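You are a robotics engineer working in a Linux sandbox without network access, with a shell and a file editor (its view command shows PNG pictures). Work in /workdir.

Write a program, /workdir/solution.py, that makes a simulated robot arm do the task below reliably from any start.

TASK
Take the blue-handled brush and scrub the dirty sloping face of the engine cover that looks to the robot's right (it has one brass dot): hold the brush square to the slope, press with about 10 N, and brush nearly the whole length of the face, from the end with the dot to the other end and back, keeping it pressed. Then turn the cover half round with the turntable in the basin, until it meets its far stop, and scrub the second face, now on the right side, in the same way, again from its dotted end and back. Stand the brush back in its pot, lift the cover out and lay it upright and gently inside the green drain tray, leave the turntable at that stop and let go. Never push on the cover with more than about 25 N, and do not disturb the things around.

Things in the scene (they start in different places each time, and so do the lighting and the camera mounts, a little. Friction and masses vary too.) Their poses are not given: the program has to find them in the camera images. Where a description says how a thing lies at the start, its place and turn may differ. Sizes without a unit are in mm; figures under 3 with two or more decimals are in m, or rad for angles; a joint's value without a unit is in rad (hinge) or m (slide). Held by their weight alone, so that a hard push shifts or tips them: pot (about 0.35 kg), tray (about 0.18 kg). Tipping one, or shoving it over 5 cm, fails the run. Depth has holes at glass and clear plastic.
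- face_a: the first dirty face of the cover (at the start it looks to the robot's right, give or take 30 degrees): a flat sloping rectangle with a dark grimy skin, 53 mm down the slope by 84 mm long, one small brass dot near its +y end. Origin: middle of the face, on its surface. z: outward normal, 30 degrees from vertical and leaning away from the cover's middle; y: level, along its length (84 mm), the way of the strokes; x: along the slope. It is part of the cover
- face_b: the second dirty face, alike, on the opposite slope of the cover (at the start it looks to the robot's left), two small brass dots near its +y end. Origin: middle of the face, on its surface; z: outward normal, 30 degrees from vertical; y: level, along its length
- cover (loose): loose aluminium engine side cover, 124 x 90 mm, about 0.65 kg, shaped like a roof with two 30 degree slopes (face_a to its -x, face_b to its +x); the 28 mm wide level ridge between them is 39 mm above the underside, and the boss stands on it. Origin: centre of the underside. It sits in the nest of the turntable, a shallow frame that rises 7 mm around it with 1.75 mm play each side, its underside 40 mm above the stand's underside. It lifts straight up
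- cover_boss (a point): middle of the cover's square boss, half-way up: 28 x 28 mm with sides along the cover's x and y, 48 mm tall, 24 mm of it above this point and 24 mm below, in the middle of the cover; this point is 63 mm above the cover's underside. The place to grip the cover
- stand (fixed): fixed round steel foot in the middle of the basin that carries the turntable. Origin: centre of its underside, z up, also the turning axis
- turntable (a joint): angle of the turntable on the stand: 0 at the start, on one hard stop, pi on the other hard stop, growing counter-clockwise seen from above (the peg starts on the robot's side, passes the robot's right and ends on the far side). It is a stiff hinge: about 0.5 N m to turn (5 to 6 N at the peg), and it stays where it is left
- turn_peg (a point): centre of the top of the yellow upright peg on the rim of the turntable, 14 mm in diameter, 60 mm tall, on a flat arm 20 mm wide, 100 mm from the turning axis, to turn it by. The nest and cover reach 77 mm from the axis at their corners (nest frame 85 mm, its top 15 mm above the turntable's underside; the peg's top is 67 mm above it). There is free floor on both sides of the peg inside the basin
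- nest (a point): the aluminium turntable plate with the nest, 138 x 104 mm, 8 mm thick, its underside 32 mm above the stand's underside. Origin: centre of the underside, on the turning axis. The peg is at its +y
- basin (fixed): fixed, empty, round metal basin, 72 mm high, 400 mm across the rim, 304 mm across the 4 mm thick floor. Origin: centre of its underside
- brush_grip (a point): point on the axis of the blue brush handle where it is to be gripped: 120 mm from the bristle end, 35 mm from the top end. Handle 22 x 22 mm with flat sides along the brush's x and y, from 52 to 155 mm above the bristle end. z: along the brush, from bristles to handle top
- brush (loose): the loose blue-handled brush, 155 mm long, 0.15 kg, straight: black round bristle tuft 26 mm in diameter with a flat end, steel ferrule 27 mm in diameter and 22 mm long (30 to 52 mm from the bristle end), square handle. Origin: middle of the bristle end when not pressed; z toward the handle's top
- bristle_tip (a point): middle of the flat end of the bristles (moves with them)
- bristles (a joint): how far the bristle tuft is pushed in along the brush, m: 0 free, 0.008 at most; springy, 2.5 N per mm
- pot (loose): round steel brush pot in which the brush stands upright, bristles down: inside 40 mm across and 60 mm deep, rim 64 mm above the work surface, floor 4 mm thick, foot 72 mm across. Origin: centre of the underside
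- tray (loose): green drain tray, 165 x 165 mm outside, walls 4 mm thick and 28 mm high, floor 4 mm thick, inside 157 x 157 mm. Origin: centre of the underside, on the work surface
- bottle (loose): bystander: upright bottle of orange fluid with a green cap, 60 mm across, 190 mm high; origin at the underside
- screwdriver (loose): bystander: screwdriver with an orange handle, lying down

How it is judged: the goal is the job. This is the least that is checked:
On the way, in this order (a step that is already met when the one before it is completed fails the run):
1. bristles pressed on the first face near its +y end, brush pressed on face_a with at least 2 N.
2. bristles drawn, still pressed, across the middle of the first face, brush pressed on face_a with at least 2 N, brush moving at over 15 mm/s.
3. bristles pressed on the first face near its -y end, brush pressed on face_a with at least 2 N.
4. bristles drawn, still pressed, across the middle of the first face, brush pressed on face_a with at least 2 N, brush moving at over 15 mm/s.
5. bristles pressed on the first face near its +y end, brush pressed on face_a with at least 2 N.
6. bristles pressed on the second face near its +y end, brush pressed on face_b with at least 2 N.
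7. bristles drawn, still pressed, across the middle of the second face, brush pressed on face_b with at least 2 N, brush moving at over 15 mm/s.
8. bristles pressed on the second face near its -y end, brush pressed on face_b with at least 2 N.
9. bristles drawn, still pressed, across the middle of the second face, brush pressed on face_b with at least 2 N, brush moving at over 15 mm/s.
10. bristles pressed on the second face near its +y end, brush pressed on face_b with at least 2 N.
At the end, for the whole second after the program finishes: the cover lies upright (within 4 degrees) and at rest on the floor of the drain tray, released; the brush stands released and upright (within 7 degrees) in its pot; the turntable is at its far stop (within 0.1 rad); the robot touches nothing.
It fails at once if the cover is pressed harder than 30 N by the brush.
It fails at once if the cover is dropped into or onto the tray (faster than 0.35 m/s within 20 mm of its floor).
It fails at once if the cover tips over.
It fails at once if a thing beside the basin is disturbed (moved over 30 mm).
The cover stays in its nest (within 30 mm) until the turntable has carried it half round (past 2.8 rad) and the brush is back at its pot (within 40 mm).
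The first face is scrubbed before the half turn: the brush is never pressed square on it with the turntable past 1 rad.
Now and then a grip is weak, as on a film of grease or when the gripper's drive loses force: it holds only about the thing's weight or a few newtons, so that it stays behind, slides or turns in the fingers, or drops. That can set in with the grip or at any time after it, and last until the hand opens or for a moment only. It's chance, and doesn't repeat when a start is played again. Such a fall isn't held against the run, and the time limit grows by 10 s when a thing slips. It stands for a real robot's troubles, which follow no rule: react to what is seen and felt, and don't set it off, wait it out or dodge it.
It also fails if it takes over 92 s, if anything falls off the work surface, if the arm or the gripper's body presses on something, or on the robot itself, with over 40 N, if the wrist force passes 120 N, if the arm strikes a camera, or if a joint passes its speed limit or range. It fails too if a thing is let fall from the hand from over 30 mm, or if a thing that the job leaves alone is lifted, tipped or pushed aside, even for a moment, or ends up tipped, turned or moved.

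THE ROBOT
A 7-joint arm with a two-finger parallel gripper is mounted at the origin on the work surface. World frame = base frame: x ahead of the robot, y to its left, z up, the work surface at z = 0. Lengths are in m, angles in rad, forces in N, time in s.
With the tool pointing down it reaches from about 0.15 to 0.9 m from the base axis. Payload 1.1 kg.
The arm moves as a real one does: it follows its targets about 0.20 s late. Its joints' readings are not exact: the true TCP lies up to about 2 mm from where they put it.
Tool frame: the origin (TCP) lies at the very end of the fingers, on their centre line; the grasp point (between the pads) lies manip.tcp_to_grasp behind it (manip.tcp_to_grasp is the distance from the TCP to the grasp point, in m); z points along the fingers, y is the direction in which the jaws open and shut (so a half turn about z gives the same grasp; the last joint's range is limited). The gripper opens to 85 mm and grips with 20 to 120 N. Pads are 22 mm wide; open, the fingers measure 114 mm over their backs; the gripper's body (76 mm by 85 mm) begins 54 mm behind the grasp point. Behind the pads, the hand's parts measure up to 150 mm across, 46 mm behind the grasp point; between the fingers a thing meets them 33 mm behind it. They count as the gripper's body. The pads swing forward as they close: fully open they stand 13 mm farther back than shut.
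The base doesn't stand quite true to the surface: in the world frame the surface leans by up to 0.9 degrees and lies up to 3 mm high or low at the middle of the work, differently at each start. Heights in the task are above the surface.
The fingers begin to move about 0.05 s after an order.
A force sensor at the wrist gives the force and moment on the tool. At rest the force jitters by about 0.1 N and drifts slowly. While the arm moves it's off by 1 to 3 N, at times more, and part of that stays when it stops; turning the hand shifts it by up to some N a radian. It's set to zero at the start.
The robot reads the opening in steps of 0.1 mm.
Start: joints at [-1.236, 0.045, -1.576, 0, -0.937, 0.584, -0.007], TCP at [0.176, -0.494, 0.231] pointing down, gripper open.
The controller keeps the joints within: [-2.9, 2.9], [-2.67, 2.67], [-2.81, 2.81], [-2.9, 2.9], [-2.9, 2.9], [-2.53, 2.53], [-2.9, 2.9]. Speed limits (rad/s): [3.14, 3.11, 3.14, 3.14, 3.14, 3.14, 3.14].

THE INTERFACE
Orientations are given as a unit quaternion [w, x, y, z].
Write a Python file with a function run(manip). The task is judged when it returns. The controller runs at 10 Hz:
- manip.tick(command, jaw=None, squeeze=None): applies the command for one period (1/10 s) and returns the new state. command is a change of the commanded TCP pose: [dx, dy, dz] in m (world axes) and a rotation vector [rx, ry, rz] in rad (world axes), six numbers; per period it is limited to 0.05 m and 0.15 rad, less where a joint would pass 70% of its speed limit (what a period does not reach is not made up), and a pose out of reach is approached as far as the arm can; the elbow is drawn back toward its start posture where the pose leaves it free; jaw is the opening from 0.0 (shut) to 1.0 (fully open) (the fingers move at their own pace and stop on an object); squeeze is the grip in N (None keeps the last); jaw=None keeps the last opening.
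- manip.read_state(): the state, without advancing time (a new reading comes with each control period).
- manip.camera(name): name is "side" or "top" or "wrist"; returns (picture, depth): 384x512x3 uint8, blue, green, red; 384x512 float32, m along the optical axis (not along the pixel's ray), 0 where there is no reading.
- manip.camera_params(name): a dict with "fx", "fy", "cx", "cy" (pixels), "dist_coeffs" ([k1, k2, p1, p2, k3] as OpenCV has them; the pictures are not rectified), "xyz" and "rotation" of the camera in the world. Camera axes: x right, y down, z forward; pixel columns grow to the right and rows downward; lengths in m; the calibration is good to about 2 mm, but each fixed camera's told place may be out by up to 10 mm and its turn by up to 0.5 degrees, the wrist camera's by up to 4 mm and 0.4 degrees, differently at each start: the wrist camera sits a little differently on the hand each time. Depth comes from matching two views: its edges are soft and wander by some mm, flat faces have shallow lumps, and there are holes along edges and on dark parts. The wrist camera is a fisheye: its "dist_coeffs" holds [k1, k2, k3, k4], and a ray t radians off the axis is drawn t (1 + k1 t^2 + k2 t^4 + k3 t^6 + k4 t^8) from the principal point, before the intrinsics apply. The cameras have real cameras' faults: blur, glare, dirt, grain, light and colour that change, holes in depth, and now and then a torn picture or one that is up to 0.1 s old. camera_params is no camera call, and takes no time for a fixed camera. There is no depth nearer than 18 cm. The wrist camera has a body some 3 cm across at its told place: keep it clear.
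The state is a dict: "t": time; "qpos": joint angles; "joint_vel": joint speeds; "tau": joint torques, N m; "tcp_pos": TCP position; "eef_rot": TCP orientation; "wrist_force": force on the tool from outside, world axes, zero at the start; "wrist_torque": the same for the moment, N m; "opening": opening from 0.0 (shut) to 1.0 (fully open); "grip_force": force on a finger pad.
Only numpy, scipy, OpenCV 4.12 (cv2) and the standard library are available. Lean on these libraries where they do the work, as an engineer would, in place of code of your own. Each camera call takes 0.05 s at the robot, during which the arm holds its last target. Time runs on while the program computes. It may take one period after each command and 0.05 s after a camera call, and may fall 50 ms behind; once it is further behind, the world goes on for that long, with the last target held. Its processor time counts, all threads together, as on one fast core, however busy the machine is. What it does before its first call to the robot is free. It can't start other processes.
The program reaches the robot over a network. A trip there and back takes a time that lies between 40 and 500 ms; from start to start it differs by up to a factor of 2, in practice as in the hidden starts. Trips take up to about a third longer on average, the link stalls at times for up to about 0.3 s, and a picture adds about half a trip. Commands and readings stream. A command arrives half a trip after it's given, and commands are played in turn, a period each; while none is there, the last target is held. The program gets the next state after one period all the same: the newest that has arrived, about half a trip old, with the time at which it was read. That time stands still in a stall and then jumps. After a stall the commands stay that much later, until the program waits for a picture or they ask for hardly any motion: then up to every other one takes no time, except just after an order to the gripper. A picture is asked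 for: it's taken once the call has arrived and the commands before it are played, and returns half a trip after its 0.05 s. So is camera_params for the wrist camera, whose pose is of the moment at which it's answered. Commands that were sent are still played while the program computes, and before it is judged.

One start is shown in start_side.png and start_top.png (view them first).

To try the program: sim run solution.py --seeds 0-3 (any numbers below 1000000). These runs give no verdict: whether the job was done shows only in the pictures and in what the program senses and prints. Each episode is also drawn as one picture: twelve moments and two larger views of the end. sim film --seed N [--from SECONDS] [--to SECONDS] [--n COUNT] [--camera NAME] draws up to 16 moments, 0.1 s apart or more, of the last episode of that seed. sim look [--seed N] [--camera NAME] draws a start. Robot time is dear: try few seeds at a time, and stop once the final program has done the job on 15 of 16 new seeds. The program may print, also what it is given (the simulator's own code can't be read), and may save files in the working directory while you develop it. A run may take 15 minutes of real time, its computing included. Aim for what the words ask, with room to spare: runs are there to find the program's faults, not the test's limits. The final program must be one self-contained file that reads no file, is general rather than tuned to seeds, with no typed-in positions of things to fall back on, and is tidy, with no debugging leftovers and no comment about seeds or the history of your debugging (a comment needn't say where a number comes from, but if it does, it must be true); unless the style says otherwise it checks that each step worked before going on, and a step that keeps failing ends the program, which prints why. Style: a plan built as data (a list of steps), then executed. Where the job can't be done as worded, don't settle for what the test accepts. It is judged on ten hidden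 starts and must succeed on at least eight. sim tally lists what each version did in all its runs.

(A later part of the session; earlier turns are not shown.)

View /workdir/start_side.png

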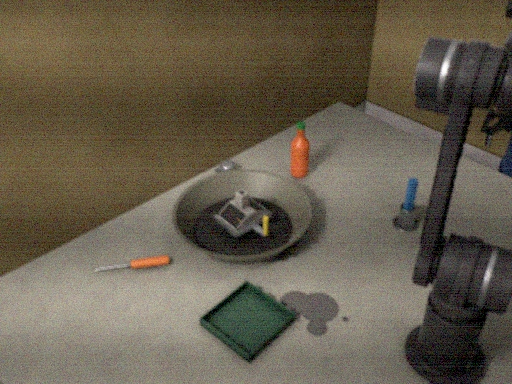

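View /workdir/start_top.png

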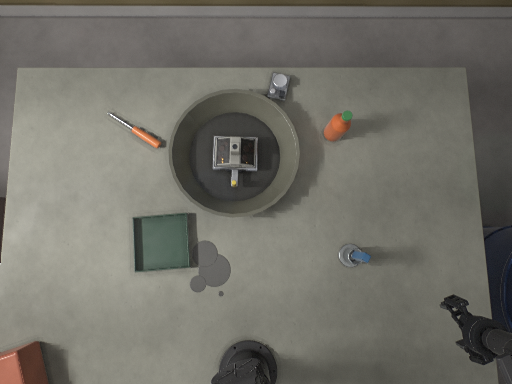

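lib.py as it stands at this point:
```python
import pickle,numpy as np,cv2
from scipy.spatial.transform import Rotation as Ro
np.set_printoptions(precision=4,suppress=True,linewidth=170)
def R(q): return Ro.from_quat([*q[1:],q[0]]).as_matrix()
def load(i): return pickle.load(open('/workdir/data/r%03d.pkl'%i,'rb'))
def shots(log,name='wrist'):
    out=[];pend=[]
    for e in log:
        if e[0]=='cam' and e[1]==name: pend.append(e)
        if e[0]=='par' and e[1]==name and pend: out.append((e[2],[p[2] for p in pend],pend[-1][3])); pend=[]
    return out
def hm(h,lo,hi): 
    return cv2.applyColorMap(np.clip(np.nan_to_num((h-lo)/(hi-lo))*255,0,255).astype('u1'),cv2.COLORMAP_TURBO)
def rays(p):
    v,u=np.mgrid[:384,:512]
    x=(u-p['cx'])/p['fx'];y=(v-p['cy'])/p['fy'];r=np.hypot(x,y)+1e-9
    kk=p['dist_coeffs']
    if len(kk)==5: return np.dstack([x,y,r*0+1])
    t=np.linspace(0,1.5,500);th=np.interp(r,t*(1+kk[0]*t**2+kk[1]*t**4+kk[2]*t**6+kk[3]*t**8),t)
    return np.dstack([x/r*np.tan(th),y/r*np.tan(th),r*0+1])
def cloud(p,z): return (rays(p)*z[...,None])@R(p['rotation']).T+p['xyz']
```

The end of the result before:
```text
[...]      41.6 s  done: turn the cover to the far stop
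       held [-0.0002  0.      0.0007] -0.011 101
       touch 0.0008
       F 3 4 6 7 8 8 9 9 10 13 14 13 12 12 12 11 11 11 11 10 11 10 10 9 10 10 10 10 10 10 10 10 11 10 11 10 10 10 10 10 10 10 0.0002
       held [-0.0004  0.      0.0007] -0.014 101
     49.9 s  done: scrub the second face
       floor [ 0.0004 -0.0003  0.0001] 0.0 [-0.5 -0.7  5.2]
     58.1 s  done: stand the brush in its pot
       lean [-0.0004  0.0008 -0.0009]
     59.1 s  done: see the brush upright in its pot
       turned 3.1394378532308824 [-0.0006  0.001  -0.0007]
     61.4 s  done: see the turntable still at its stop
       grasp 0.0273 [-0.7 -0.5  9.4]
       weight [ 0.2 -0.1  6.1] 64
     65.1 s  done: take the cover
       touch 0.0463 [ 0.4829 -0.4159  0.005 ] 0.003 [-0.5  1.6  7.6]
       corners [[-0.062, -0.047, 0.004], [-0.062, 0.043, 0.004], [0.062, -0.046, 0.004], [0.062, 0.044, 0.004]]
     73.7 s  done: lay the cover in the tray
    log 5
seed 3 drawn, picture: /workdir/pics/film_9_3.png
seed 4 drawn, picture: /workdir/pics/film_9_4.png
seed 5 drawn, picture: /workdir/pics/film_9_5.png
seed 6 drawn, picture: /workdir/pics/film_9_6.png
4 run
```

```bash
cd /workdir; cat > tl2.py <<'E'
from lib import *
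import sys
L=load(int(sys.argv[1])); a,b=float(sys.argv[2]),float(sys.argv[3]); st=int(sys.argv[4]) if len(sys.argv)>4 else 1; p=L[0][1]['tcp_pos'].copy();k=0
for e in L:
    if e[0]=='tick':
        p=p+e[1][:3]; s=e[4]; k+=1
        if a<s['t']<b and k%st==0: print('%.2f'%s['t'],'%.1f %.1f %.1f |'%tuple(s['tcp_pos']*1e3),'%.1f %.1f %.1f |'%tuple((s['tcp_pos']-p)*1e3),'%.1f %.1f %.1f'%tuple(s['wrist_force']),'gap %.1f'%(s['opening']*85),'g %.0f'%s['grip_force'],e[2] if e[2] is not None else '')
E
python3 tl2.py 7 10.5 19 2; echo; python3 tl2.py 6 50.5 53.5;echo; python3 tl2.py 6 57 67.6; echo;  python3 tl2.py 6 41 45; echo; python3 tl2.py 5 9 15 3; sim film --seed 3 --from 13 --to 24 --n 12 --camera wrist
```

```text
10.60 470.8 -297.0 198.0 | 1.3 0.1 -8.5 | -0.1 -0.2 -1.5 gap 21.2 g 58 
10.80 469.9 -297.1 205.8 | 0.5 -0.1 -0.8 | -0.1 -0.0 -1.6 gap 21.2 g 58 
11.22 469.2 -296.7 207.4 | -5.5 -23.1 -5.1 | -0.5 -0.5 -1.9 gap 21.2 g 58 
11.43 473.5 -278.3 214.8 | -11.5 -51.8 -8.2 | -0.1 -0.6 -1.9 gap 21.2 g 58 
11.62 482.5 -238.9 223.7 | -12.9 -59.9 -7.8 | 0.1 0.1 -2.2 gap 21.2 g 58 
11.82 492.6 -193.4 232.2 | -13.1 -62.6 -6.1 | 0.1 -0.2 -2.4 gap 21.2 g 58 
12.02 502.5 -148.6 238.8 | -8.3 -42.1 -2.2 | 0.4 -0.2 -2.0 gap 21.2 g 58 
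12.37 511.1 -111.0 243.2 | 0.5 -12.1 15.0 | -0.2 -0.4 -1.7 gap 21.2 g 58 
12.57 510.4 -101.5 233.6 | 0.3 -17.7 30.8 | 0.3 -0.4 -1.1 gap 21.2 g 58 
12.77 510.0 -87.3 209.4 | 0.4 -18.6 32.1 | -0.0 -0.4 -1.5 gap 21.2 g 58 
12.97 509.5 -72.5 184.5 | 0.2 -11.4 20.0 | 0.6 -0.0 -2.1 gap 21.2 g 58 
13.17 509.0 -63.4 169.0 | -0.3 -2.3 4.5 | -0.2 0.2 -2.0 gap 21.2 g 58 
13.37 509.6 -62.0 166.0 | 0.2 -0.9 1.5 | -0.1 -0.0 -1.9 gap 21.2 g 58 
13.57 509.6 -61.8 165.6 | 0.3 -0.7 1.1 | -0.2 0.0 -1.8 gap 21.2 g 58 
13.76 509.6 -61.6 165.3 | 0.3 -1.7 2.8 | -0.1 -0.1 -1.6 gap 21.2 g 58 
13.97 509.4 -60.5 163.5 | 0.1 -1.9 3.1 | 0.0 -0.2 -1.8 gap 21.2 g 58 
14.17 509.3 -59.3 161.5 | 0.1 -1.9 3.2 | -0.2 0.1 -1.7 gap 21.2 g 58 
14.37 509.3 -58.3 159.9 | 0.2 -2.0 3.5 | -0.4 -1.9 1.8 gap 21.2 g 58 
14.57 509.4 -57.3 158.3 | 0.3 -1.4 2.5 | -1.2 -3.2 4.5 gap 21.2 g 58 
14.77 509.4 -56.6 157.0 | 0.3 -0.9 1.5 | -1.5 -3.2 4.4 gap 21.2 g 58 
14.97 509.4 -56.2 156.3 | 0.2 -0.7 1.2 | -1.2 -3.1 4.6 gap 21.2 g 58 
15.17 509.5 -55.7 155.5 | -8.2 -0.9 0.7 | -1.1 -3.0 5.2 gap 21.2 g 58 
15.37 514.3 -54.6 153.2 | -11.8 -0.5 -1.4 | -0.8 -2.6 3.5 gap 21.2 g 58 
15.57 524.0 -54.4 154.1 | -10.7 -1.1 -0.0 | -0.6 -1.9 0.7 gap 21.2 g 57 
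15.77 532.7 -53.7 154.4 | -10.5 -1.4 1.0 | -0.2 -1.4 0.3 gap 21.2 g 57 
15.97 541.3 -53.0 154.2 | -10.4 -1.6 1.5 | -0.7 -2.4 1.4 gap 21.2 g 57 
16.17 549.8 -52.1 153.7 | -10.4 -1.7 1.7 | -1.0 -2.6 2.6 gap 21.2 g 57 
16.37 558.3 -51.3 153.2 | -10.3 -1.6 1.5 | -1.5 -3.7 4.0 gap 21.2 g 58 
16.56 566.5 -50.5 152.7 | -6.4 -1.3 1.4 | -1.5 -3.8 4.1 gap 21.2 g 58 
16.77 572.1 -49.8 152.1 | -0.8 -0.7 1.1 | -1.4 -3.9 4.4 gap 21.2 g 58 
16.96 572.6 -49.6 151.9 | 8.5 -0.3 1.3 | -1.5 -3.8 4.4 gap 21.2 g 58 
17.16 569.3 -48.9 151.0 | 13.9 0.7 0.9 | 1.7 -3.3 4.0 gap 21.2 g 58 
17.37 559.2 -48.8 151.3 | 12.6 1.0 1.7 | 1.3 -3.8 3.9 gap 21.2 g 58 
17.57 549.5 -49.6 150.9 | 11.7 0.6 1.8 | 1.4 -3.2 4.2 gap 21.2 g 58 
17.77 540.8 -50.5 150.6 | 2.2 6.4 -7.0 | 1.6 -2.8 3.5 gap 21.2 g 58 
17.96 535.9 -54.0 153.3 | -4.1 14.3 -18.6 | -0.7 0.2 -2.2 gap 21.2 g 57 
18.17 539.1 -65.5 167.7 | -1.2 5.1 -14.6 | 0.6 -1.0 -1.5 gap 21.2 g 57 
18.37 539.7 -70.0 180.4 | -0.6 0.6 -39.4 | -0.2 0.0 -2.3 gap 21.2 g 57 
18.57 539.9 -71.3 211.7 | -0.5 -0.8 -45.8 | 0.5 0.2 -1.8 gap 21.2 g 57 
18.77 541.0 -72.0 249.3 | 0.7 -1.5 -15.7 | -0.3 0.2 -1.0 gap 21.2 g 57 
18.97 540.6 -71.4 263.2 | 0.3 -0.8 -1.8 | 0.0 0.1 -1.3 gap 21.2 g 57 

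50.53 557.7 63.3 108.7 | 0.3 -0.2 19.7 | 0.7 0.1 -0.1 gap 60.0 g 0 
50.63 557.3 63.2 99.0 | -0.2 -0.3 10.0 | 0.4 0.5 -1.1 gap 60.0 g 0 
50.73 557.1 63.1 93.3 | -0.3 -0.4 4.2 | -0.1 0.3 -0.7 gap 60.0 g 0 
50.83 557.4 63.1 91.1 | -0.0 -0.4 2.0 | 0.4 0.2 -0.2 gap 60.0 g 0 
50.93 557.8 63.1 90.6 | 0.3 -0.4 1.5 | 0.4 0.3 -0.2 gap 60.0 g 0 
51.03 557.8 63.1 90.4 | 0.4 -0.3 1.3 | 0.6 0.1 -0.2 gap 60.0 g 0 
51.13 557.8 63.1 90.2 | 0.3 -0.4 1.1 | 0.4 0.6 -0.5 gap 60.0 g 0 
51.23 557.7 63.1 90.0 | 0.3 -0.4 0.9 | 0.8 0.5 -0.3 gap 60.0 g 0 0.0
51.33 557.6 63.1 89.9 | 0.2 -0.4 0.8 | 0.5 0.3 -0.2 gap 48.1 g 0 
51.43 557.6 63.1 89.8 | 0.2 -0.4 0.8 | 0.5 0.3 -0.2 gap 33.1 g 0 
51.53 557.6 63.0 89.9 | 0.2 -0.5 0.8 | -0.3 -0.3 5.4 gap 27.6 g 31 
51.63 557.7 63.0 89.9 | 0.2 -0.5 0.8 | 0.6 -0.8 2.5 gap 27.6 g 30 
51.73 557.7 63.0 89.8 | 0.2 -0.5 0.8 | 0.1 -0.7 0.8 gap 27.6 g 30 
51.83 557.7 63.0 89.8 | 0.2 -0.5 -1.1 | 0.6 -0.3 -1.1 gap 27.7 g 18 
51.93 557.7 63.0 89.8 | 0.2 -0.5 -4.8 | 0.7 -0.7 -1.3 gap 27.7 g 18 
52.03 557.7 63.0 89.8 | 0.1 -0.5 -10.3 | 0.7 -0.7 -1.0 gap 27.7 g 18 
52.13 557.6 62.9 90.0 | -0.0 -0.5 -15.6 | 3.2 -0.7 -2.3 gap 27.7 g 18 
52.23 557.6 62.9 94.3 | -0.1 -0.5 -14.9 | 3.7 -1.1 -2.0 gap 27.7 g 18 
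52.33 557.6 63.0 101.1 | -0.1 -0.4 -10.0 | 2.5 -0.7 -1.4 gap 27.7 g 15 
52.43 557.7 63.0 106.5 | 0.0 -0.4 -4.6 | 2.1 -0.4 -1.0 gap 27.7 g 13 
52.53 557.7 63.0 109.6 | 0.0 -0.4 -1.5 | 1.9 -0.4 -1.8 gap 27.6 g 17 
52.63 557.8 63.0 110.8 | 0.1 -0.4 -0.3 | 2.1 -0.7 -1.5 gap 27.6 g 18 
52.73 557.8 63.0 111.2 | 0.1 -0.4 0.1 | 2.3 -0.8 -1.4 gap 27.6 g 18 
52.83 557.8 63.0 111.4 | 0.1 -0.4 0.3 | 2.5 -0.5 -1.4 gap 27.6 g 18 
52.93 557.8 63.0 111.5 | 0.1 -0.4 0.5 | 2.1 -0.5 -1.4 gap 27.6 g 18 0.7058823529411764
53.03 556.6 62.9 111.6 | -1.1 -0.5 0.5 | -0.1 -0.1 0.3 gap 39.5 g 0 
53.13 556.6 62.9 111.6 | -1.1 -0.5 0.6 | 0.1 0.1 -0.0 gap 54.3 g 0 
53.23 556.6 62.9 111.6 | -1.1 -0.5 0.6 | 0.2 0.2 0.0 gap 60.0 g 0 
53.33 556.6 62.9 111.6 | -1.1 -0.5 0.6 | 0.3 0.0 -0.2 gap 60.0 g 0 
53.43 556.6 62.9 111.6 | -1.1 -0.5 0.6 | 0.3 0.0 -0.2 gap 60.0 g 0 0.7058823529411764

57.05 555.3 64.1 90.6 | 0.3 -0.4 1.1 | 0.1 -0.0 -0.1 gap 60.0 g 0 
57.15 555.2 64.1 90.4 | 0.3 -0.4 1.0 | -0.0 0.3 0.1 gap 60.0 g 0 0.0
57.25 555.1 64.1 90.3 | 0.2 -0.4 0.8 | 0.3 0.5 0.1 gap 48.1 g 0 
57.35 555.4 64.0 90.3 | 0.5 -0.5 0.8 | 7.1 -5.7 4.5 gap 33.1 g 4 
57.45 557.9 63.6 90.6 | 3.0 -0.8 1.2 | 1.5 -1.0 13.5 gap 27.8 g 33 
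57.55 557.9 63.6 90.6 | 3.0 -0.8 1.2 | 1.4 -1.2 13.2 gap 27.8 g 33 
57.65 557.9 63.6 90.7 | 3.0 -0.9 1.3 | 1.8 -3.0 19.3 gap 27.4 g 59 
57.75 557.9 63.6 90.7 | 3.0 -0.9 -0.6 | 1.9 -2.9 19.2 gap 27.4 g 59 
57.85 557.9 63.6 90.7 | 2.9 -0.9 -4.2 | 2.2 -2.8 19.2 gap 27.4 g 59 
57.95 557.9 63.6 90.8 | 2.8 -0.8 -9.7 | 3.3 -1.9 13.1 gap 27.4 g 58 
58.05 557.7 63.6 91.0 | 2.6 -0.8 -14.9 | 5.2 -1.6 -2.6 gap 27.3 g 59 
58.15 557.4 63.5 92.8 | 2.3 -0.9 -16.9 | 7.5 -3.1 -9.5 gap 27.3 g 59 
58.25 557.5 63.5 97.3 | 2.3 -0.8 -14.2 | 6.7 -2.5 -9.1 gap 27.3 g 59 
58.35 552.4 63.4 100.8 | -2.8 -1.0 -10.7 | -1.2 1.1 -8.0 gap 27.3 g 60 
58.45 551.8 63.4 104.3 | -3.4 -1.0 -7.2 | -0.2 0.2 -7.8 gap 27.3 g 60 
58.55 554.3 63.6 108.2 | -0.9 -0.8 -3.3 | 0.4 0.6 -7.0 gap 27.3 g 60 
58.65 554.8 63.7 110.3 | -0.4 -0.7 -1.2 | 0.1 0.3 -7.5 gap 27.3 g 60 
58.75 554.9 63.7 111.1 | -0.2 -0.7 -0.4 | 0.3 0.5 -7.4 gap 27.3 g 60 
58.85 555.1 63.7 111.5 | -0.1 -0.7 0.1 | 0.0 0.7 -7.3 gap 27.3 g 60 
58.95 555.2 63.7 111.8 | -0.0 -0.7 0.3 | -0.1 0.4 -7.3 gap 27.3 g 60 
59.05 555.3 63.7 112.0 | 0.1 -0.7 -5.5 | 0.1 0.4 -7.2 gap 27.3 g 60 
59.15 555.0 63.7 112.7 | -0.2 -0.7 -16.7 | 0.2 0.7 -7.8 gap 27.3 g 60 
59.25 554.6 63.6 117.0 | -0.6 -0.8 -30.2 | -0.4 0.4 -8.3 gap 27.3 g 60 
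59.35 554.6 63.8 126.6 | -0.6 -0.6 -32.2 | -0.4 0.4 -9.1 gap 27.3 g 60 
59.45 555.5 64.4 140.7 | 0.3 0.0 -23.8 | -0.2 0.8 -7.5 gap 27.3 g 60 
59.55 556.4 65.1 153.6 | 4.8 -9.3 -10.9 | 0.3 0.6 -7.2 gap 27.3 g 60 
59.65 556.1 66.1 161.3 | 11.5 -28.3 -3.2 | 1.2 0.1 -6.5 gap 27.3 g 60 
59.75 553.3 72.9 164.5 | 19.4 -51.3 -0.0 | 0.1 -1.2 -7.7 gap 27.3 g 60 
59.85 549.4 89.3 167.1 | 26.0 -64.9 2.6 | 1.1 -1.6 -7.3 gap 27.3 g 60 
59.95 540.4 113.4 167.7 | 27.7 -70.7 3.2 | 0.4 -1.0 -7.2 gap 27.3 g 60 
60.05 529.9 141.3 167.7 | 27.8 -72.8 3.3 | -0.2 -0.3 -7.6 gap 27.3 g 60 
60.15 519.6 170.6 167.8 | 28.2 -73.3 3.4 | 1.2 0.8 -8.5 gap 27.3 g 60 
60.25 508.8 200.3 167.9 | 28.0 -73.6 3.4 | 0.3 0.3 -7.7 gap 27.3 g 60 
60.35 496.6 229.4 167.8 | 26.4 -74.4 3.3 | -0.5 0.1 -7.8 gap 27.3 g 60 
60.45 485.3 258.8 167.8 | 25.7 -75.0 3.4 | -0.3 0.6 -6.7 gap 27.3 g 60 
60.55 474.4 288.3 168.0 | 25.5 -75.3 3.5 | -0.8 0.5 -6.8 gap 27.3 g 60 
60.65 463.9 318.1 168.0 | 25.6 -75.5 3.6 | -0.5 0.5 -7.9 gap 27.3 g 60 
60.75 453.3 347.9 168.1 | 25.6 -75.7 3.6 | 0.7 0.3 -7.9 gap 27.3 g 60 
60.85 442.7 377.7 168.1 | 25.6 -75.8 3.7 | 1.3 0.3 -7.9 gap 27.3 g 60 
60.95 432.1 407.4 168.2 | 25.7 -76.0 3.7 | 0.5 -0.5 -7.7 gap 27.3 g 60 
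61.05 421.5 437.2 168.3 | 22.1 -66.1 3.8 | 0.1 0.9 -7.4 gap 27.3 g 60 
61.15 411.3 465.9 168.3 | 15.6 -47.4 3.8 | 0.0 1.2 -7.0 gap 27.3 g 60 
61.25 402.9 488.8 168.1 | 7.1 -24.6 3.6 | 0.7 1.8 -7.9 gap 27.3 g 60 
61.35 398.0 503.2 167.4 | 2.3 -10.1 2.9 | -0.6 1.9 -8.1 gap 27.3 g 60 
61.45 396.3 508.9 166.4 | 0.5 -4.5 1.9 | -0.1 0.6 -7.6 gap 27.3 g 60 
61.55 396.0 510.5 165.8 | 0.3 -2.9 1.3 | -0.2 -0.7 -7.7 gap 27.3 g 60 
61.65 396.3 511.3 165.6 | 0.5 -2.0 1.2 | 0.1 -0.0 -7.1 gap 27.3 g 60 
62.02 396.0 512.6 165.2 | 0.7 1.9 4.5 | 0.3 0.2 -7.5 gap 27.3 g 60 
62.12 396.1 512.7 165.2 | 1.6 7.2 11.9 | 0.3 0.1 -7.2 gap 27.3 g 60 
62.22 396.0 512.5 163.7 | 2.7 14.8 21.5 | 0.1 0.3 -5.7 gap 27.3 g 60 
62.32 395.0 508.4 155.4 | 3.1 18.6 24.4 | 0.3 0.5 -7.4 gap 27.3 g 60 
62.42 393.1 500.6 144.9 | 2.0 15.9 21.4 | -0.0 0.1 -7.7 gap 27.3 g 60 
62.52 392.0 492.8 135.3 | 1.3 10.8 15.5 | 0.6 -0.2 -7.9 gap 27.3 g 60 
62.62 391.4 486.8 127.9 | 0.7 4.8 11.2 | 0.2 0.2 -7.9 gap 27.3 g 60 
62.72 391.1 483.4 123.0 | 0.5 1.4 12.7 | 0.2 -0.2 -7.6 gap 27.3 g 60 
62.82 391.2 482.6 119.5 | 0.7 0.5 18.7 | 0.3 0.3 -7.3 gap 27.3 g 60 
62.92 391.6 483.0 116.2 | 1.3 0.9 24.9 | 0.4 -0.2 -6.8 gap 27.3 g 60 
63.02 391.8 483.3 108.9 | 1.5 1.1 27.1 | -0.1 0.0 -6.6 gap 27.3 g 60 
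63.12 391.0 482.4 98.3 | 0.9 0.3 26.0 | 0.3 -0.0 -6.9 gap 27.3 g 60 
63.22 390.5 481.9 87.6 | 0.5 -0.3 21.6 | 0.1 0.4 -7.5 gap 27.3 g 60 
63.32 390.4 481.6 77.9 | 0.4 -0.6 15.1 | -0.4 -0.3 -7.8 gap 27.3 g 60 
63.42 390.2 481.4 70.5 | 0.2 -0.8 7.9 | -0.2 0.1 -8.3 gap 27.3 g 60 
63.52 390.1 481.4 66.1 | 0.1 -0.8 3.7 | 0.1 -0.1 -7.5 gap 27.3 g 60 
63.62 390.3 481.5 64.4 | 0.3 -0.7 2.2 | 0.2 0.3 -7.7 gap 27.3 g 60 
63.72 390.5 481.8 63.9 | 0.5 -0.4 3.0 | 0.1 0.1 -7.4 gap 27.3 g 60 
63.82 390.6 481.9 63.4 | 0.6 -0.3 3.0 | 0.4 0.1 -7.2 gap 27.3 g 60 
63.92 390.5 481.8 62.5 | 0.6 -0.4 2.6 | 0.4 0.2 -7.0 gap 27.3 g 60 
64.02 390.4 481.6 61.6 | 0.4 -0.6 2.6 | 0.1 -0.1 -7.4 gap 27.3 g 60 
64.12 390.4 481.6 60.9 | 0.4 -0.6 2.8 | 0.1 0.2 -7.7 gap 27.3 g 60 
64.22 390.4 481.7 60.1 | 0.5 -0.6 2.7 | 0.1 -0.0 -7.4 gap 27.3 g 60 
64.32 390.4 481.6 59.2 | 0.4 -0.6 2.6 | -0.0 0.2 -7.4 gap 27.3 g 60 
64.42 390.3 481.6 58.4 | 0.4 -0.6 2.7 | 0.4 0.3 -8.1 gap 27.3 g 60 
64.52 390.3 481.6 57.7 | 0.4 -0.6 2.7 | 0.5 -0.2 -7.4 gap 27.3 g 60 
64.62 390.3 481.6 56.8 | 0.5 -0.6 2.7 | 0.4 0.3 -7.3 gap 27.3 g 60 
64.72 390.3 481.6 56.0 | 0.5 -0.7 2.7 | 0.0 0.1 -7.4 gap 27.3 g 60 
64.82 390.3 481.6 55.2 | 0.5 -0.7 2.7 | 0.2 0.1 -7.6 gap 27.3 g 60 
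64.92 390.3 481.6 54.4 | 0.4 -0.6 2.7 | 0.4 -0.1 -7.4 gap 27.3 g 60 
65.02 390.1 481.7 53.6 | 0.3 -0.5 2.7 | 0.5 0.2 -7.8 gap 27.3 g 60 
65.12 390.0 481.8 52.8 | 0.2 -0.5 2.7 | 0.1 0.1 -7.4 gap 27.3 g 60 
65.22 390.0 481.8 52.0 | 0.1 -0.4 2.7 | 0.3 0.4 -7.4 gap 27.3 g 60 
65.32 389.9 482.0 51.3 | 0.1 -0.3 2.8 | -0.2 -0.7 -3.4 gap 27.3 g 60 
65.42 390.3 482.4 51.2 | 0.4 0.2 -0.1 | -0.8 -0.2 -1.1 gap 27.3 g 60 
65.52 390.4 482.6 51.1 | 0.5 0.3 -0.2 | -1.0 -0.3 0.7 gap 27.3 g 60 0.7058823529411764
65.62 390.4 482.6 51.1 | 0.5 0.3 -0.2 | 0.2 -0.2 -0.5 gap 39.2 g 0 
65.72 390.4 482.6 51.1 | 0.5 0.3 -0.2 | -0.0 0.2 -0.1 gap 54.1 g 0 
65.82 390.4 482.6 51.1 | 0.6 0.4 -0.2 | 0.2 0.4 0.0 gap 60.0 g 0 
65.92 390.4 482.6 51.1 | 0.6 0.4 -0.2 | -0.1 0.1 0.0 gap 60.0 g 0 
66.02 390.4 482.6 51.1 | 0.5 0.4 -6.7 | 0.2 0.1 0.0 gap 60.0 g 0 
66.12 389.8 481.9 51.0 | -0.1 -0.4 -19.8 | 0.6 0.5 -0.2 gap 60.0 g 0 
66.22 388.0 479.8 53.7 | -1.8 -2.5 -36.7 | 0.1 0.2 -1.2 gap 60.0 g 0 
66.32 388.1 479.9 64.7 | -1.8 -2.3 -38.8 | -0.3 0.6 -1.0 gap 60.0 g 0 
66.42 389.4 481.5 81.7 | -0.5 -0.7 -28.3 | 0.2 0.5 0.1 gap 60.0 g 0 
66.52 390.4 482.7 96.9 | 1.3 -8.2 -18.6 | 0.3 1.0 0.5 gap 60.0 g 0 
66.62 390.1 483.9 106.7 | 2.7 -24.6 -19.9 | -0.2 -0.3 0.6 gap 60.0 g 0 
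66.72 389.0 490.1 115.5 | 4.0 -44.7 -27.8 | -0.5 -0.3 -0.9 gap 60.0 g 0 
66.82 387.8 504.5 127.3 | 4.4 -47.9 -27.1 | -0.3 0.1 0.2 gap 60.0 g 0 
66.92 386.2 524.5 140.5 | 3.7 -36.6 -19.5 | 0.0 -0.2 -0.0 gap 60.0 g 0 
67.02 384.2 542.9 152.1 | 1.7 -18.2 -7.9 | 0.1 0.2 0.1 gap 60.0 g 0 
67.12 382.6 554.6 159.4 | 0.1 -6.5 -0.6 | 0.2 0.8 0.5 gap 60.0 g 0 
67.22 382.0 558.6 161.4 | -0.5 -2.5 1.4 | 0.1 0.3 -0.1 gap 60.0 g 0 
67.32 382.0 559.1 161.1 | -0.6 -2.0 1.1 | 0.2 0.2 -0.2 gap 60.0 g 0 

41.06 367.6 -301.6 265.7 | -14.1 12.9 14.4 | 0.1 0.3 -1.0 gap 20.8 g 101 
41.16 370.5 -304.5 261.8 | -26.0 23.8 24.2 | -0.6 0.8 -1.0 gap 20.8 g 101 
41.26 378.6 -312.0 254.3 | -32.7 30.2 30.4 | 0.6 0.1 -1.1 gap 20.8 g 101 
41.36 390.4 -323.0 243.6 | -30.7 28.3 28.8 | 1.0 -0.4 -0.7 gap 20.8 g 101 
41.46 403.2 -334.9 231.2 | -22.9 21.0 21.0 | 0.9 -0.4 -1.9 gap 20.8 g 101 
41.56 413.6 -344.8 220.3 | -12.4 11.2 13.6 | 0.7 -0.3 -1.7 gap 20.8 g 101 
41.66 420.4 -351.1 213.1 | -5.5 4.8 13.2 | 0.6 -0.1 -1.3 gap 20.8 g 101 
41.76 423.8 -354.2 208.6 | -2.1 1.7 19.0 | 0.0 0.2 -1.4 gap 20.8 g 101 
41.86 426.7 -356.8 205.2 | 1.0 -0.9 22.5 | 0.1 -0.3 -0.5 gap 20.8 g 101 
41.96 427.6 -357.7 198.0 | 2.0 -1.8 18.8 | -0.1 -0.1 -0.9 gap 20.8 g 101 
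42.06 426.5 -356.7 189.3 | 0.8 -0.9 10.0 | 0.0 0.2 -1.8 gap 20.8 g 101 
42.16 425.9 -356.2 183.5 | 0.2 -0.4 4.3 | 0.3 -0.4 -1.9 gap 20.8 g 101 
42.26 425.8 -356.2 181.4 | 0.2 -0.4 2.1 | 0.5 -0.0 -1.2 gap 20.8 g 101 
42.36 426.0 -356.4 180.8 | 0.3 -0.6 1.6 | 0.1 0.0 -1.4 gap 20.8 g 101 
42.46 426.0 -356.4 180.5 | 0.3 -0.6 1.3 | 0.4 0.1 -1.2 gap 20.8 g 101 
42.56 425.9 -356.3 180.3 | 0.2 -0.5 1.1 | 0.5 -0.0 -1.3 gap 20.8 g 101 
42.66 425.9 -356.3 180.1 | 0.2 -0.5 4.9 | 0.2 -0.2 -1.1 gap 20.8 g 101 
42.76 426.0 -356.3 179.5 | 0.4 -0.6 8.3 | 0.7 -0.1 -1.2 gap 20.8 g 101 
42.86 426.0 -356.4 177.1 | 0.4 -0.6 7.6 | 0.9 0.1 -1.3 gap 20.8 g 101 
42.96 425.7 -356.1 173.7 | 0.1 -0.4 6.6 | 0.0 -0.2 -1.6 gap 20.8 g 101 
43.06 425.5 -356.0 171.1 | 0.0 -0.3 7.3 | 0.5 0.1 -1.9 gap 20.8 g 101 
43.16 425.7 -356.2 168.7 | 0.2 -0.4 7.6 | 0.3 -0.2 -1.5 gap 20.8 g 101 
43.26 425.6 -356.2 165.9 | 0.2 -0.4 7.2 | 0.2 -0.2 -1.5 gap 20.8 g 101 
43.36 425.5 -356.1 163.1 | 0.2 -0.4 11.4 | 0.0 -0.1 -1.7 gap 20.8 g 101 
43.46 425.7 -356.2 160.0 | 0.4 -0.6 14.9 | 0.2 0.1 -0.9 gap 20.8 g 101 
43.56 425.7 -356.3 154.9 | 0.5 -0.6 12.9 | 0.7 -0.2 -1.2 gap 20.8 g 101 
43.66 425.3 -356.0 149.0 | 0.2 -0.3 12.1 | -0.0 0.3 -1.5 gap 20.8 g 101 
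43.76 425.2 -355.9 144.3 | 0.1 -0.3 13.2 | 0.8 -0.1 -1.9 gap 20.8 g 101 
43.86 425.4 -356.1 139.7 | 0.4 -0.5 13.4 | 0.4 -0.3 -2.1 gap 20.8 g 101 
43.96 425.3 -356.0 134.4 | 0.3 -0.5 12.8 | 0.8 0.0 -1.5 gap 20.8 g 101 
44.06 425.1 -355.9 129.3 | 0.3 -0.4 12.9 | 0.6 0.3 -1.6 gap 20.8 g 101 
44.16 425.1 -355.9 124.5 | 0.3 -0.4 13.2 | 0.7 0.0 -1.2 gap 20.8 g 101 
44.26 425.1 -355.9 119.5 | 0.3 -0.5 13.0 | 0.1 -0.3 -2.2 gap 20.8 g 101 
44.36 425.0 -355.9 114.4 | 0.3 -0.4 8.2 | 0.2 -0.0 0.1 gap 20.8 g 101 
44.46 425.1 -356.1 111.0 | 0.4 -0.6 5.0 | -0.4 0.8 7.9 gap 20.8 g 102 
44.56 425.2 -356.2 109.9 | 0.4 -0.7 -1.2 | -1.4 1.3 11.5 gap 20.8 g 103 
44.66 425.2 -356.2 109.7 | 0.4 -0.7 -1.3 | -1.2 1.5 12.2 gap 20.8 g 103 0.6470588235294117
44.76 425.2 -356.3 109.5 | 0.4 -0.8 -1.6 | -0.2 0.2 -0.4 gap 32.7 g 0 
44.86 425.3 -356.3 109.5 | 0.4 -0.8 -1.5 | 0.4 -0.2 0.2 gap 47.6 g 0 
44.96 425.3 -356.3 109.5 | 0.4 -0.8 -1.5 | 0.3 0.1 0.1 gap 55.0 g 0 

9.05 489.0 408.1 128.2 | -0.1 -0.8 10.4 | -0.6 -0.5 -0.0 gap 55.0 g 0 
9.35 489.5 408.5 119.5 | 0.4 -0.4 1.7 | -0.4 -0.6 -0.1 gap 55.0 g 0 
9.65 489.4 408.5 118.8 | 0.3 -0.4 1.0 | -0.5 -0.4 0.0 gap 26.9 g 0 
9.95 489.4 408.5 118.7 | 0.3 -0.4 0.8 | -0.4 -0.6 0.7 gap 21.5 g 33 
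10.25 489.1 408.2 118.9 | -0.4 -0.3 -27.6 | -0.3 0.3 -0.5 gap 21.6 g 26 
10.55 489.4 408.5 154.7 | -0.6 0.4 -34.6 | -0.3 0.3 -1.4 gap 21.6 g 26 
10.85 490.5 408.2 198.1 | 0.1 0.4 -19.8 | -0.5 -0.5 -0.9 gap 21.6 g 26 
11.15 490.4 407.7 217.0 | 0.1 -0.1 -0.8 | -0.5 -0.2 -1.5 gap 21.6 g 26 
11.45 490.2 407.5 218.0 | -0.1 -0.4 7.2 | -0.7 -0.5 -1.4 gap 21.6 g 26 
11.75 490.6 407.8 212.3 | 0.5 -0.2 13.4 | -0.4 -0.2 -0.9 gap 21.6 g 26 
12.05 490.4 407.6 197.3 | 0.4 -0.6 13.3 | -0.9 -0.1 -1.1 gap 21.6 g 26 
12.35 490.2 407.5 181.8 | 0.5 -0.9 13.0 | -0.4 -0.9 -0.8 gap 21.6 g 26 
12.65 490.3 407.4 166.4 | 0.7 -1.1 12.9 | -0.9 -0.4 -1.1 gap 21.6 g 26 
12.95 489.7 408.1 151.0 | 0.3 -0.6 12.9 | -0.6 -0.3 -1.1 gap 21.6 g 26 
13.25 489.4 408.4 135.7 | 0.2 -0.4 12.9 | -0.9 -0.5 -1.9 gap 21.6 g 26 
13.55 489.0 408.3 121.1 | -0.1 -0.5 3.8 | -1.0 -0.4 -1.8 gap 21.6 g 26 
13.85 489.7 408.9 117.9 | 0.6 0.0 -0.8 | -0.2 -1.0 2.8 gap 21.6 g 27 
14.15 489.7 408.9 117.3 | 0.6 -0.0 -1.4 | -0.7 -0.4 0.3 gap 49.7 g 0 
14.45 488.7 408.1 117.2 | -0.4 -0.7 -9.3 | -0.8 0.2 0.1 gap 55.0 g 0 
14.75 488.1 407.7 137.8 | -1.0 -1.2 -50.7 | -1.0 -0.3 -0.8 gap 55.0 g 0 
picture: /workdir/pics/part_0_3.png
```

View /workdir/pics/part_0_3.png

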